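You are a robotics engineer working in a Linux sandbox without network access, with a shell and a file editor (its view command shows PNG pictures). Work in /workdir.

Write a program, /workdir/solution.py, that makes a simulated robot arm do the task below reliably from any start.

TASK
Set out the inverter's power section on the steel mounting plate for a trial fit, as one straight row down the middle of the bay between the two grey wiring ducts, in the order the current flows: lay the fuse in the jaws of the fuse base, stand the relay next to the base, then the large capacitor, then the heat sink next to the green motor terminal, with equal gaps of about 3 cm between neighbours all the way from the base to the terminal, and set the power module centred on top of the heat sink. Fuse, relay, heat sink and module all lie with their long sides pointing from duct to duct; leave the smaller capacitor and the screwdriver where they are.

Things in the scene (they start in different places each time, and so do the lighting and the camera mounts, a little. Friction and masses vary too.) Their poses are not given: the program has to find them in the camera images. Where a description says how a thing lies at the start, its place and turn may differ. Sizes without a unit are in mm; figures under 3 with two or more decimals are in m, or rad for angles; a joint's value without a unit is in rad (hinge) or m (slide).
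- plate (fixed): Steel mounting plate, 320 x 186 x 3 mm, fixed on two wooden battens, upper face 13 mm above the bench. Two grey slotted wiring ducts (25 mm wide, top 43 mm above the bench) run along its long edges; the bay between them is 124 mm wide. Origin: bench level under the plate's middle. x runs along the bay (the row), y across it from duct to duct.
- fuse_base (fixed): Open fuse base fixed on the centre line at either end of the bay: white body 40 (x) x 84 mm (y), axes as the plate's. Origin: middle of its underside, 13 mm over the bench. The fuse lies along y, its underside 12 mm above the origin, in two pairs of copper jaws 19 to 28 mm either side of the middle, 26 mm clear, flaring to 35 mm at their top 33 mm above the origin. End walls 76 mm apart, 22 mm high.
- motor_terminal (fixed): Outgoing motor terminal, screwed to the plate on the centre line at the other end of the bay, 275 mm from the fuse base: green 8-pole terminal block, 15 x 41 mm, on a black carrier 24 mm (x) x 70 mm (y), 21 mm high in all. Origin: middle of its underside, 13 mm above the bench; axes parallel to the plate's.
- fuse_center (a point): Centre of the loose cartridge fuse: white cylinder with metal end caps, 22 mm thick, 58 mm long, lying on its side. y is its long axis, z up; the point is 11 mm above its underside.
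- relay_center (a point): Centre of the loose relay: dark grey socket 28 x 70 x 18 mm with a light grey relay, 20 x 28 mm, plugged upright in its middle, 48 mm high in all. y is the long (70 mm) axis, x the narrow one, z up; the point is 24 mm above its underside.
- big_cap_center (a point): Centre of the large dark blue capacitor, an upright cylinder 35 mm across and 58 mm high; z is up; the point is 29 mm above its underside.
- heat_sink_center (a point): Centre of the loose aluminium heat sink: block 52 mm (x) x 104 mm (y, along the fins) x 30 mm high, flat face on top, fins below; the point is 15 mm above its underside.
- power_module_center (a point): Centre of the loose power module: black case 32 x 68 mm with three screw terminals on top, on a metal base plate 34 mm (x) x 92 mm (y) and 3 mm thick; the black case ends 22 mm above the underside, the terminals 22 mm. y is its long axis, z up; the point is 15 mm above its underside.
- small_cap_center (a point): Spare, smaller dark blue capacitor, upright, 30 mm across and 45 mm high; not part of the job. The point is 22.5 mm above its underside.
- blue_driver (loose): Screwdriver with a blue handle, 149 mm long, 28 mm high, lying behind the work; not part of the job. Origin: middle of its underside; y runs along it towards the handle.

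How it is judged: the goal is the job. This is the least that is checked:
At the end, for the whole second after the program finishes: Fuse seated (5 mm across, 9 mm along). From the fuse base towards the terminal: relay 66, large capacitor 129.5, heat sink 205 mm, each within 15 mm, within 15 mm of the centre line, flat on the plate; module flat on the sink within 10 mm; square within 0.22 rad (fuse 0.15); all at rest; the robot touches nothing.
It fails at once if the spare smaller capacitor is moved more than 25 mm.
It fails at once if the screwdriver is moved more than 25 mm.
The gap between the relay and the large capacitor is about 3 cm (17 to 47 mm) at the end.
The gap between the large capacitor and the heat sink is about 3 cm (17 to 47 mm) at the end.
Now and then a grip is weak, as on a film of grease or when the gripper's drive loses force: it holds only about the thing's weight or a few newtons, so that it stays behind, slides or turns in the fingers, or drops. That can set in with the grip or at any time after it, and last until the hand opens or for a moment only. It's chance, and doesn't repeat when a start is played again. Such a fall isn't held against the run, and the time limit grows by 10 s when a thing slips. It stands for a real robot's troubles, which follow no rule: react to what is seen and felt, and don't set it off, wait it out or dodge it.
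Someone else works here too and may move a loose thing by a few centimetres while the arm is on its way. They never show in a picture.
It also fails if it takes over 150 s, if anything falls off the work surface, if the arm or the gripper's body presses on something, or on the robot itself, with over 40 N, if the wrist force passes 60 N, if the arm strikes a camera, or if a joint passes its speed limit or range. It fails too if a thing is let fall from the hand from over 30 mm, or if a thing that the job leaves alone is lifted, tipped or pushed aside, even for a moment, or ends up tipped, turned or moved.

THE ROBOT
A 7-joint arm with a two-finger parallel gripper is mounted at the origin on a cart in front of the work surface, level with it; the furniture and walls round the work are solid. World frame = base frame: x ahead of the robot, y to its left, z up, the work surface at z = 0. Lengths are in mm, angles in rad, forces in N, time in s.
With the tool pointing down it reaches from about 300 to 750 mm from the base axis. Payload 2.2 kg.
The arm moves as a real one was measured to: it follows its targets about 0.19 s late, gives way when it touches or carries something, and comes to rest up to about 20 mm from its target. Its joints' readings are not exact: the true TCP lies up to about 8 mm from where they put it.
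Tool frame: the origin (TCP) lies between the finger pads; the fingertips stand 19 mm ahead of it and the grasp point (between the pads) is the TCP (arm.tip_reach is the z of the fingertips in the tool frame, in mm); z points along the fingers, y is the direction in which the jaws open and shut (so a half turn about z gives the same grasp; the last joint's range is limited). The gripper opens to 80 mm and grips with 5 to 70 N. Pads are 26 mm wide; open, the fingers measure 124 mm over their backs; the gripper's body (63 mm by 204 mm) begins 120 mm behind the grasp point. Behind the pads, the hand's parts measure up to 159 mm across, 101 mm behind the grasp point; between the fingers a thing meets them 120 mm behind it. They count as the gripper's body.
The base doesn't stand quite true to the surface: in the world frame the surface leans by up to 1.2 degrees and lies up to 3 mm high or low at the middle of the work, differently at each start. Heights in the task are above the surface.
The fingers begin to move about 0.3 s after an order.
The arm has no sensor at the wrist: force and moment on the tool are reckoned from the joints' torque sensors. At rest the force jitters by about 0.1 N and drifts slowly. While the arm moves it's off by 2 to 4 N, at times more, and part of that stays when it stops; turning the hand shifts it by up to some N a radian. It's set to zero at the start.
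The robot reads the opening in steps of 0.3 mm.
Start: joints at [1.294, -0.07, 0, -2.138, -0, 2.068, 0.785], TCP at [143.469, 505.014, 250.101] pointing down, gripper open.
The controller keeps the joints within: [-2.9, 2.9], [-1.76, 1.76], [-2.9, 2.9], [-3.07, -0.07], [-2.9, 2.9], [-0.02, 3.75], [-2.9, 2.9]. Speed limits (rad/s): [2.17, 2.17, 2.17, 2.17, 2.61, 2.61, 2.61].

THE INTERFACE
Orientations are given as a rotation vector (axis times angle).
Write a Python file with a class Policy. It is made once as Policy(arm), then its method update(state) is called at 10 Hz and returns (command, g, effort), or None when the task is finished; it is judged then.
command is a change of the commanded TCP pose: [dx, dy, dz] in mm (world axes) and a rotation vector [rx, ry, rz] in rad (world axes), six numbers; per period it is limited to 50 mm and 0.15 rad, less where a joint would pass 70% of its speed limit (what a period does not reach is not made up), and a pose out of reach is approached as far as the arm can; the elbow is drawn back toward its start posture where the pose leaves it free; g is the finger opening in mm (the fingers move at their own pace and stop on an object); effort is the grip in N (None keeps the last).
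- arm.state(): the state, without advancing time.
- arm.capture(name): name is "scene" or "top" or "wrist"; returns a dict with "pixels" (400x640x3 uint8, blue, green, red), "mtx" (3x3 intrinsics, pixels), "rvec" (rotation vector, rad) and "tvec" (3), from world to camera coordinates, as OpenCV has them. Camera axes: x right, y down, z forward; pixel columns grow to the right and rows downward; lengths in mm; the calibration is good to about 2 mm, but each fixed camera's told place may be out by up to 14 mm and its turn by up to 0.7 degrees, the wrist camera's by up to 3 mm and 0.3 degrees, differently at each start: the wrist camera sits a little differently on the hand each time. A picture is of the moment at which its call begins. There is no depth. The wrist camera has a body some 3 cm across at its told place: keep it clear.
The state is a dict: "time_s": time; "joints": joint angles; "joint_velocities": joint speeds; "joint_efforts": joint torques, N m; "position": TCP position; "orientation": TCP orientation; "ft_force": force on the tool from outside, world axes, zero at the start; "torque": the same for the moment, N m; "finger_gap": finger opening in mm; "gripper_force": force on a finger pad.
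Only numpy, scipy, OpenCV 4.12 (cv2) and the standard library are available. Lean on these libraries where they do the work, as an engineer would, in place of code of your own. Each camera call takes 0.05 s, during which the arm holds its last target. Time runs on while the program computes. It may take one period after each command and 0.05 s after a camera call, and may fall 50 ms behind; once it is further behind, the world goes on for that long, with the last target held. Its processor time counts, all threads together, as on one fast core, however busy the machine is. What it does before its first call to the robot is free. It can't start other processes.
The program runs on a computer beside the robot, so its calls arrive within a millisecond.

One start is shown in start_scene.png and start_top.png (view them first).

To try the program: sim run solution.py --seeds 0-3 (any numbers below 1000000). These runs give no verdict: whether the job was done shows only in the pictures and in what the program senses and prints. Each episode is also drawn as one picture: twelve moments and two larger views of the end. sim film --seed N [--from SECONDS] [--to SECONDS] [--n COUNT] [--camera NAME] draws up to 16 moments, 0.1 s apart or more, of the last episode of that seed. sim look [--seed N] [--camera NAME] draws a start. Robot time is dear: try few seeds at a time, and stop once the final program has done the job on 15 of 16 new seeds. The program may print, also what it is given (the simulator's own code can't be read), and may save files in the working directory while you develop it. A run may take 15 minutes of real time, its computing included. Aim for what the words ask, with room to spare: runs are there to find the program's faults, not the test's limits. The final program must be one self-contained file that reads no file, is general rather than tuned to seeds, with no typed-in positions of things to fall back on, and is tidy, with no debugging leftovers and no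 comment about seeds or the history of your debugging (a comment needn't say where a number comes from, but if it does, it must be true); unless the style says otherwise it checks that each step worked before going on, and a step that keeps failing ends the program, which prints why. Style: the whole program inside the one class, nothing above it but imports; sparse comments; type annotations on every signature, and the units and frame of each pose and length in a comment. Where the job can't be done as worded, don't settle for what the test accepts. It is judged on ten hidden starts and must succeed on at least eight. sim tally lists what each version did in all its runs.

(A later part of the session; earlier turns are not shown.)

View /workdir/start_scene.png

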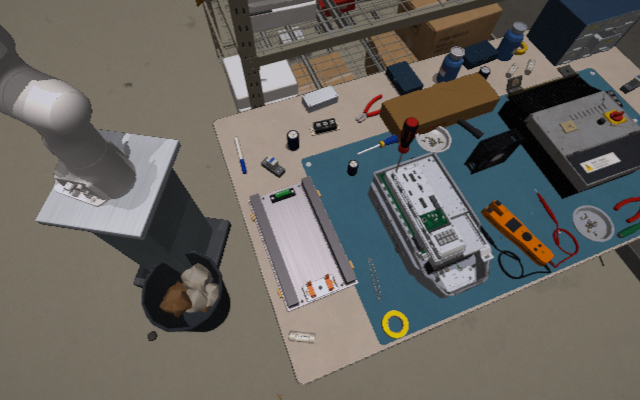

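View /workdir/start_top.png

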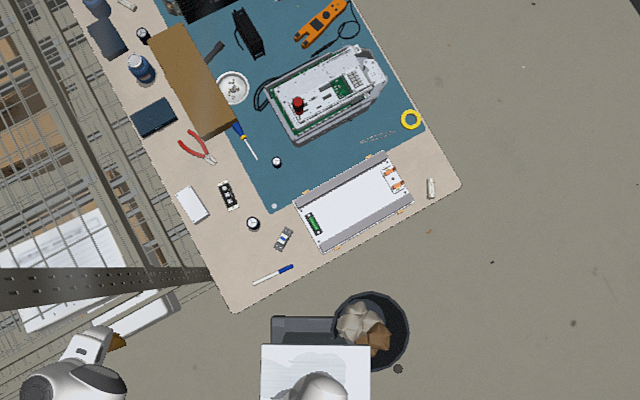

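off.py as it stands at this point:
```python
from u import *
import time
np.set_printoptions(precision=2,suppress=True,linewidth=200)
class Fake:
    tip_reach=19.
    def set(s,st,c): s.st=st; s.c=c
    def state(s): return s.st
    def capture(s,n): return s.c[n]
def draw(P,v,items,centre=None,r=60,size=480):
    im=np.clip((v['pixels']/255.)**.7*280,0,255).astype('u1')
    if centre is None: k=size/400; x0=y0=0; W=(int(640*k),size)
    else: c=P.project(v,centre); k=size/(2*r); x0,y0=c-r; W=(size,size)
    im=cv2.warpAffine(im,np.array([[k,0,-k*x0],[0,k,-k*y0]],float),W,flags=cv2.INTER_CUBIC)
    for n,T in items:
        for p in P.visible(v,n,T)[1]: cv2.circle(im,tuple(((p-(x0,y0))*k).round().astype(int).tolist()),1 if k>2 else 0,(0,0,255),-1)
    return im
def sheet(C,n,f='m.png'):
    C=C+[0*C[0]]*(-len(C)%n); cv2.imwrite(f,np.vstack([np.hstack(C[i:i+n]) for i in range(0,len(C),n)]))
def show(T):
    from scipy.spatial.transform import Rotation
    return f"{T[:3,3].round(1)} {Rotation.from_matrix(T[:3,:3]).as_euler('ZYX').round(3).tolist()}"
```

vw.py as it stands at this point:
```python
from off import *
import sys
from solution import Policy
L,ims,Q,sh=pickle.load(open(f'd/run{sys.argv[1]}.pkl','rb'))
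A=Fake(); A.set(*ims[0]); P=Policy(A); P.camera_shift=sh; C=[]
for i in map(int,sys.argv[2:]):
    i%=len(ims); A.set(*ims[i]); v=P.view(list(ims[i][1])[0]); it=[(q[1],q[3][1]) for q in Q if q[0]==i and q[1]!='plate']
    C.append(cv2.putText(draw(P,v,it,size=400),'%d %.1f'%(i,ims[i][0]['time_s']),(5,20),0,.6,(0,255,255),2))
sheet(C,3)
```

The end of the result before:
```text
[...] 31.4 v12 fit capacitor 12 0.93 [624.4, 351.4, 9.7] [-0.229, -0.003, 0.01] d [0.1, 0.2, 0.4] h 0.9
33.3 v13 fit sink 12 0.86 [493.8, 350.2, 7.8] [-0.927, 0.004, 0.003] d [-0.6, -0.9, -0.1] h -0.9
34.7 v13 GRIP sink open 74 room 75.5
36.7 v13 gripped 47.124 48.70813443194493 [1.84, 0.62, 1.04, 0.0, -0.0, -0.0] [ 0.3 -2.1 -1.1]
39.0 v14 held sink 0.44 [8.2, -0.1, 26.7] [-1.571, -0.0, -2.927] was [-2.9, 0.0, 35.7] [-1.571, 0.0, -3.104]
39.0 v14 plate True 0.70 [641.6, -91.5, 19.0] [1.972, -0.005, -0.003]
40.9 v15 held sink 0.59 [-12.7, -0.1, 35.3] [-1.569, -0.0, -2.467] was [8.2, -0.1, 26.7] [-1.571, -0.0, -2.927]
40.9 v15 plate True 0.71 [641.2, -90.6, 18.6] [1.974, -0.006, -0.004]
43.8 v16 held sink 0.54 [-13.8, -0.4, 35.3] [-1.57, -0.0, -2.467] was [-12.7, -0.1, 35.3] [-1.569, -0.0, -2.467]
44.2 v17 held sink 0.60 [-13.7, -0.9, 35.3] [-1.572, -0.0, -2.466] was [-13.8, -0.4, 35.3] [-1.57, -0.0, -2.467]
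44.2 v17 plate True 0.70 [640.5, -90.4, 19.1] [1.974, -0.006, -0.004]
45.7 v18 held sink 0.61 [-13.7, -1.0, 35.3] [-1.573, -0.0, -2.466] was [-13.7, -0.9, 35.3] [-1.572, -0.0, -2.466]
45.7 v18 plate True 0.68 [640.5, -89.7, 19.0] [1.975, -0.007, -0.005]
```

```bash
cd /workdir; cat > lg.py <<'E'
from off import *
import sys
L,ims,Q,sh=pickle.load(open(f'd/run{sys.argv[1]}.pkl','rb'))
for st,T,o,h,b in L[::int(sys.argv[4]) if len(sys.argv)>4 else 1]:
    if float(sys.argv[2])<st['time_s']<float(sys.argv[3]): print('%.1f'%st['time_s'],st['position'].round(0),(st['position']-T[:3,3]).round(1),st['ft_force'].round(1),'gap %.1f F %.1f'%(st['finger_gap'],st['gripper_force']),b[:3].round(0))
E
python3 lg.py 0 25.4 27.3; python3 lg.py 0 35.8 46 2; python3 vw.py 0 10 13 14 15 16 18; sim film --seed 0 --from 36 --to 55.7 --n 16 --camera scene; grep -v ' v1 ' d/run1.txt | grep -E 'module|GRIP|gripped'
```

View /workdir/m.png

View /workdir/pics/part_2_0.png

View /workdir/pics/film_6_1.png

```text
25.4 [499. 332.  37.] [-4.  -2.  -1.9] [ 1.9 -0.8 -1.2] gap 74.1 F 0.0 [-0.  0.  5.]
25.5 [501. 333.  39.] [-2.  -1.3 -0.4] [ 1.2 -0.8 -0.4] gap 74.1 F 0.0 [0. 1. 5.]
25.6 [502. 333.  40.] [-0.7 -0.6  0.6] [ 1.6 -1.1 -0.4] gap 74.1 F 0.0 [0. 1. 5.]
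25.7 [502. 334.  40.] [-0.4 -0.5  0.8] [ 1.2 -1.1 -0.3] gap 74.1 F 0.0 [0. 1. 5.]
25.8 [502. 334.  40.] [-0.4 -0.5  0.8] [ 1.2 -1.2 -0.2] gap 74.1 F 0.0 [0. 1. 5.]
25.9 [502. 334.  40.] [-0.5 -0.4  0.8] [ 1.4 -1.2 -0.2] gap 74.1 F 0.0 [1. 1. 5.]
26.0 [502. 334.  40.] [-0.5 -0.4  0.8] [ 1.4 -1.2  0.2] gap 67.8 F 0.0 [1. 1. 5.]
26.1 [502. 334.  40.] [-0.5 -0.3  0.8] [ 1.4 -1.3  0.2] gap 58.2 F 0.0 [1. 1. 4.]
26.2 [502. 334.  40.] [-0.5 -0.4  0.8] [ 1.1 -1.4  0.2] gap 50.7 F 48.9 [1. 1. 4.]
26.3 [502. 334.  40.] [-0.5 -0.4 -2.7] [ 1.2 -1.5  0.8] gap 50.7 F 49.0 [1. 1. 4.]
26.4 [503. 333.  40.] [  0.4  -0.6 -11. ] [ 0.3 -2.3  1.5] gap 49.9 F 21.1 [1. 1. 4.]
26.5 [503. 333.  41.] [  0.7  -0.6 -22.9] [ 0.3 -2.3  0. ] gap 49.9 F 19.6 [1. 1. 4.]
26.6 [504. 334.  43.] [  1.6  -0.4 -34.4] [ 0.3 -2.8 -3.1] gap 49.9 F 19.5 [1. 1. 4.]
26.7 [506. 334.  47.] [  2.8   0.5 -41.8] [ 0.8 -2.2 -3.7] gap 49.6 F 19.5 [0. 1. 4.]
26.8 [505. 335.  57.] [  2.7   1.  -41.1] [ 1.  -2.2 -1.4] gap 43.6 F 0.0 [0. 1. 4.]
26.9 [506. 336.  72.] [  3.4   1.5 -25.7] [ 1.2 -2.4 -1.8] gap 23.7 F 0.0 [-0.  1.  5.]
27.0 [507. 336.  89.] [ 4.2  2.2 -8.8] [ 2.5 -0.6 -0.1] gap 5.0 F 0.0 [-1.  1.  5.]
27.1 [508. 337. 101.] [5.5 2.9 2.9] [ 2.7 -1.  -0.9] gap 0.5 F 0.0 [-1.  0.  4.]
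27.2 [509. 338. 105.] [6.6 3.5 6.8] [ 2.8 -0.2 -0.7] gap 0.5 F 0.0 [-2. -0.  4.]
36.0 [497. 348.  44.] [2.2 0.4 1. ] [ 0.3 -2.5  0.6] gap 74.1 F 0.0 [-1.  1.  5.]
36.2 [497. 348.  44.] [2.3 0.4 1.1] [ 0.4 -2.6  0.7] gap 74.1 F 0.0 [-2.  1.  5.]
36.4 [497. 349.  44.] [2.1 0.6 1.1] [ 0.1 -2.6  0.4] gap 58.2 F 0.1 [-3.  1.  5.]
36.6 [497. 349.  44.] [1.8 0.6 1. ] [ 0.4 -2.1 -1. ] gap 47.1 F 48.7 [-3.  1.  5.]
36.8 [497. 349.  44.] [  1.8   0.6 -11.8] [ 0.4 -2.  -1. ] gap 47.1 F 48.7 [-4.  1.  4.]
37.0 [495. 349.  46.] [ -0.4   0.5 -37.1] [ 1.1 -1.6 -2.9] gap 47.1 F 48.7 [-4.  1.  4.]
37.2 [493. 349.  62.] [ -1.7   0.7 -42.6] [ 1.9 -2.3 -2.9] gap 47.1 F 48.7 [-4.  1.  5.]
37.4 [492. 352.  93.] [ -3.9   7.8 -15.5] [ 2.5 -2.9 -2. ] gap 47.1 F 48.7 [-3.  0.  6.]
37.6 [495. 351. 110.] [-9.7 36.7  2.3] [ 2.8 -1.4 -1.7] gap 47.1 F 48.7 [-3. -1.  5.]
37.8 [498. 332. 108.] [-20.   65.4  -0.5] [ 0.8 -1.2 -1.9] gap 47.1 F 48.7 [-3. -1.  5.]
38.0 [514. 289. 103.] [-20.7  78.9  -5.1] [ 2.5 -0.4 -4.6] gap 47.1 F 48.7 [-3. -1.  6.]
38.2 [532. 231. 103.] [-18.5  74.6  -5. ] [ 3.3 -3.4 -2.6] gap 47.1 F 48.7 [-3. -0.  6.]
38.4 [545. 175. 106.] [-17.   58.4  -1.9] [ 2.6 -1.5 -1.5] gap 47.1 F 48.7 [-4.  0.  6.]
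38.6 [556. 128. 107.] [-10.6  27.6  -0.7] [ 2.7 -2.2 -3. ] gap 47.1 F 48.7 [-3.  1.  6.]
38.8 [561. 103. 108.] [-5.4  2.2 -0.6] [ 3.2 -3.6 -4.2] gap 47.1 F 48.7 [-3.  2.  6.]
39.0 [561. 102. 107.] [-4.3  1.2  2. ] [ 3.4 -1.3 -4. ] gap 47.1 F 48.7 [-1.  1.  7.]
39.2 [563. 102. 107.] [ 3.9  5.2 18.1] [ 2.1 -1.  -3.2] gap 47.1 F 48.7 [-1.  1.  7.]
39.4 [568. 100.  96.] [16.   6.8 26.1] [ 4.  -2.1 -1.4] gap 47.1 F 48.7 [-1.  1.  7.]
39.6 [563.  97.  73.] [13.6  5.  13.1] [ 2.9 -1.1 -1. ] gap 47.1 F 48.7 [-1.  1.  7.]
39.8 [557.  95.  63.] [7.7 3.2 2.4] [ 3.7 -0.5  6.2] gap 47.1 F 49.1 [-1.  1.  7.]
40.0 [555.  95.  66.] [5.7 2.8 6. ] [3.8 0.  2.4] gap 47.1 F 48.9 [-3.  0.  5.]
40.2 [554.  94.  66.] [4.7 2.3 5.4] [ 4.2 -0.6  3.1] gap 47.1 F 49.0 [-4. -0.  4.]
40.4 [553.  94.  65.] [4.3 1.8 4.8] [ 4.1 -0.2  4.5] gap 47.1 F 49.0 [-6. -1.  3.]
40.6 [553.  94.  65.] [4.2 1.8 4.6] [ 4.3 -0.   5. ] gap 47.1 F 49.0 [-7. -2.  1.]
40.8 [553.  93.  64.] [3.5 1.3 4. ] [4.  0.3 5.3] gap 47.1 F 49.1 [-8. -2. -0.]
41.1 [552.  93.  64.] [2.8 0.7 0.7] [3.5 0.2 6. ] gap 47.1 F 49.1 [-8. -2. -1.]
41.3 [552.  95.  64.] [ 2.7  2.3 -4.6] [ 2.6 -2.9  7.5] gap 47.1 F 49.0 [-8. -2. -1.]
41.5 [550.  98.  68.] [ 0.2  5.1 -2.9] [ 1.8 -2.2  6.4] gap 47.1 F 49.0 [-8. -2. -1.]
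41.7 [545.  98.  74.] [-4.8  4.4  2.8] [ 2.2 -0.5  5.4] gap 47.1 F 49.0 [-8. -2. -1.]
41.9 [541.  97.  77.] [-8.3  3.8  5.4] [ 4.4 -0.6  4.6] gap 47.1 F 48.8 [-8. -3. -1.]
42.1 [544.  96.  75.] [-6.2  2.6  4. ] [ 0.9 -0.8  6.1] gap 47.1 F 49.0 [-6. -4. -3.]
42.3 [552.  92.  72.] [ 2.3 -1.   1. ] [-0.1 -2.6 10. ] gap 47.1 F 49.0 [-6. -4. -3.]
42.5 [554.  92.  72.] [ 4.4 -0.7  0.4] [ 0.6 -4.9 10.6] gap 47.1 F 49.0 [-7. -3. -3.]
42.7 [555.  96.  73.] [5.3 2.7 2.2] [ 1.8 -5.1  9.6] gap 47.1 F 49.1 [-9. -4. -4.]
42.9 [555.  96.  73.] [5.6 2.9 6.5] [ 1.7 -4.1 11.5] gap 47.1 F 49.1 [-10.  -5.  -5.]
43.1 [555.  96.  73.] [ 5.1  2.8 15. ] [ 1.4 -1.9 14.5] gap 47.1 F 49.1 [-11.  -5.  -5.]
43.3 [557.  97.  70.] [ 7.4  3.9 16.8] [ 2.2  0.2 16.4] gap 47.1 F 49.1 [-12.  -6.  -6.]
43.5 [559.  97.  66.] [ 9.4  4.2 13.2] [ 2.5 -0.1 17.2] gap 46.6 F 49.3 [-14.  -7.  -7.]
43.7 [560.  97.  64.] [10.7  4.  10.7] [ 2.5  1.1 16.5] gap 46.4 F 49.3 [-15.  -9.  -9.]
43.9 [561.  96.  61.] [11.8  3.  -0.2] [ 3.2  0.1 16.9] gap 46.1 F 49.4 [-17. -10. -10.]
44.1 [560.  96.  63.] [10.5  2.8 -5.9] [ 3.8 -2.1 10.8] gap 45.9 F 49.3 [-18. -10. -11.]
44.4 [554.  92.  66.] [ 3.7 -0.6 -6.2] [ 2.4 -1.9  8.5] gap 46.1 F 49.1 [-19. -10. -12.]
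44.6 [551.  91.  68.] [ 0.6 -1.5 -4.2] [ 2.7 -2.3  6.5] gap 46.1 F 49.1 [-19. -10. -11.]
44.8 [546.  91.  69.] [-3.7 -2.1 -3.3] [ 2.1 -2.   6.3] gap 46.4 F 49.1 [-18.  -9. -10.]
45.0 [545.  90.  67.] [-4.8 -2.7 -5.1] [ 3.5 -2.   7.9] gap 46.4 F 49.1 [-17.  -8.  -9.]
45.2 [546.  91.  67.] [-4.4 -2.2 -5.8] [ 1.  -3.8  6.3] gap 46.1 F 49.1 [-16.  -8.  -7.]
45.4 [545.  91.  68.] [-4.9 -2.1 -4.8] [ 0.5 -4.3  5.3] gap 46.1 F 49.1 [-14.  -7.  -6.]
45.6 [545.  91.  68.] [-5.  -2.2 -4.8] [ 0.6 -3.7  5.4] gap 46.1 F 49.1 [-13.  -6.  -4.]
45.8 [545.  91.  68.] [-4.8 -2.4 -5. ] [ 0.9 -4.1  5.7] gap 46.1 F 49.1 [-11.  -6.  -3.]
picture: /workdir/pics/part_2_0.png
4.6 v2 fit module 12 0.85 [418.3, 284.6, 6.2] [1.616, 0.007, 0.005] d [0.2, 0.7, 1.8] h 1.9
6.7 v3 fit module 12 0.77 [417.0, 282.4, 3.6] [1.616, 0.006, 0.003] d [-1.2, -2.2, -2.7] h -0.8
9.4 v4 GRIP fuse open 44 room 17.4
11.2 v4 gripped 19.151999999999997 49.98292475938797 [1.01, 0.91, 0.65, 0.0, -0.0, 0.0] [3.1 1.7 0.6]
24.0 v10 GRIP relay open 42 room 72.7
26.0 v10 gripped 18.9 49.99844133853912 [-1.87, -0.68, 1.07, -0.0, 0.0, -0.0] [-3.6  3.6  0.2]
38.2 v16 GRIP sink open 74 room 90.9
40.1 v16 gripped 49.391999999999996 49.99961704015732 [0.43, 0.54, 1.65, 0.0, -0.0, -0.0] [-1.1  1.2  0.1]
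50.3 v21 fit module 12 0.85 [417.2, 284.6, 4.9] [1.62, 0.007, 0.003] d [0.1, 2.1, 1.3] h 1.3
51.7 v22 fit module 12 0.77 [416.3, 285.0, 4.3] [1.619, 0.007, 0.003] d [-0.9, 0.4, -0.6] h 0.7
53.0 v22 GRIP module open 54 room 98.9
54.8 v22 gripped 30.996 48.94279644358903 [0.2, -0.03, -0.42, -0.0, 0.0, -0.0] [-4.5 -0.3 -2. ]
57.2 v23 held module 0.60 [1.8, 0.3, 28.6] [-1.569, -0.0, 3.049] was [1.7, 0.0, 28.6] [-1.571, 0.0, 3.05]
58.8 v24 held module 0.62 [1.9, 0.5, 28.5] [-1.568, -0.0, 3.049] was [1.8, 0.3, 28.6] [-1.569, -0.0, 3.049]
61.4 v25 held module 0.62 [1.8, 0.6, 28.5] [-1.566, -0.001, 3.049] was [1.9, 0.5, 28.5] [-1.568, -0.0, 3.049]
63.3 v26 fit module 14 0.76 [490.8, 28.1, 45.9] [2.232, 0.002, 0.006] d [-3.7, -2.0, 0.3] h 41.6
67.6 v28 GRIP capacitor open 57 room 183.1
69.7 v28 gripped 32.004 49.82271730899811 [-0.46, -0.67, 0.03, -0.0, 0.0, -0.0] [-0.  -0.7 -0.2]
79.2 v33 fit module 14 0.79 [490.5, 27.5, 46.7] [2.224, 0.001, 0.008] d [-11.8, -6.8, 0.1] h 43.1
80.6 v34 fit module 12 0.80 [490.9, 29.0, 47.2] [2.227, 0.001, 0.007] d [0.4, 1.5, 0.5] h 43.6
81.8 v35 fit module 12 0.79 [491.1, 29.5, 47.7] [2.223, 0.001, 0.006] d [0.1, 0.5, 0.5] h 44.1
82.3 v35 GRIP module open 48 room 6.9
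84.0 v35 gripped 29.988 40.702862441539764 [-0.24, 0.17, -0.99, 0.0, 0.0, 0.0] [ 0.5  1.5 -1.5]
85.1 v36 held module 0.80 [-0.1, -0.1, 24.2] [-1.57, -0.0, -3.138] was [0.1, 0.0, 24.0] [-1.571, 0.0, -3.137]
86.1 v37 held module 0.81 [-0.2, -0.1, 24.2] [-1.57, -0.0, -3.137] was [-0.1, -0.1, 24.2] [-1.57, -0.0, -3.138]
87.5 v38 held module 0.77 [-0.4, -0.1, 24.1] [-1.569, -0.0, -3.138] was [-0.2, -0.1, 24.2] [-1.57, -0.0, -3.137]
89.5 v39 fit module 14 0.81 [504.5, 36.2, 46.2] [2.204, 0.0, 0.007] d [1.8, -0.1, 0.2] h 41.6
90.8 v40 fit module 14 0.83 [504.4, 34.1, 46.7] [2.211, 0.001, 0.009] d [2.0, -0.1, 0.1] h 43.1
```

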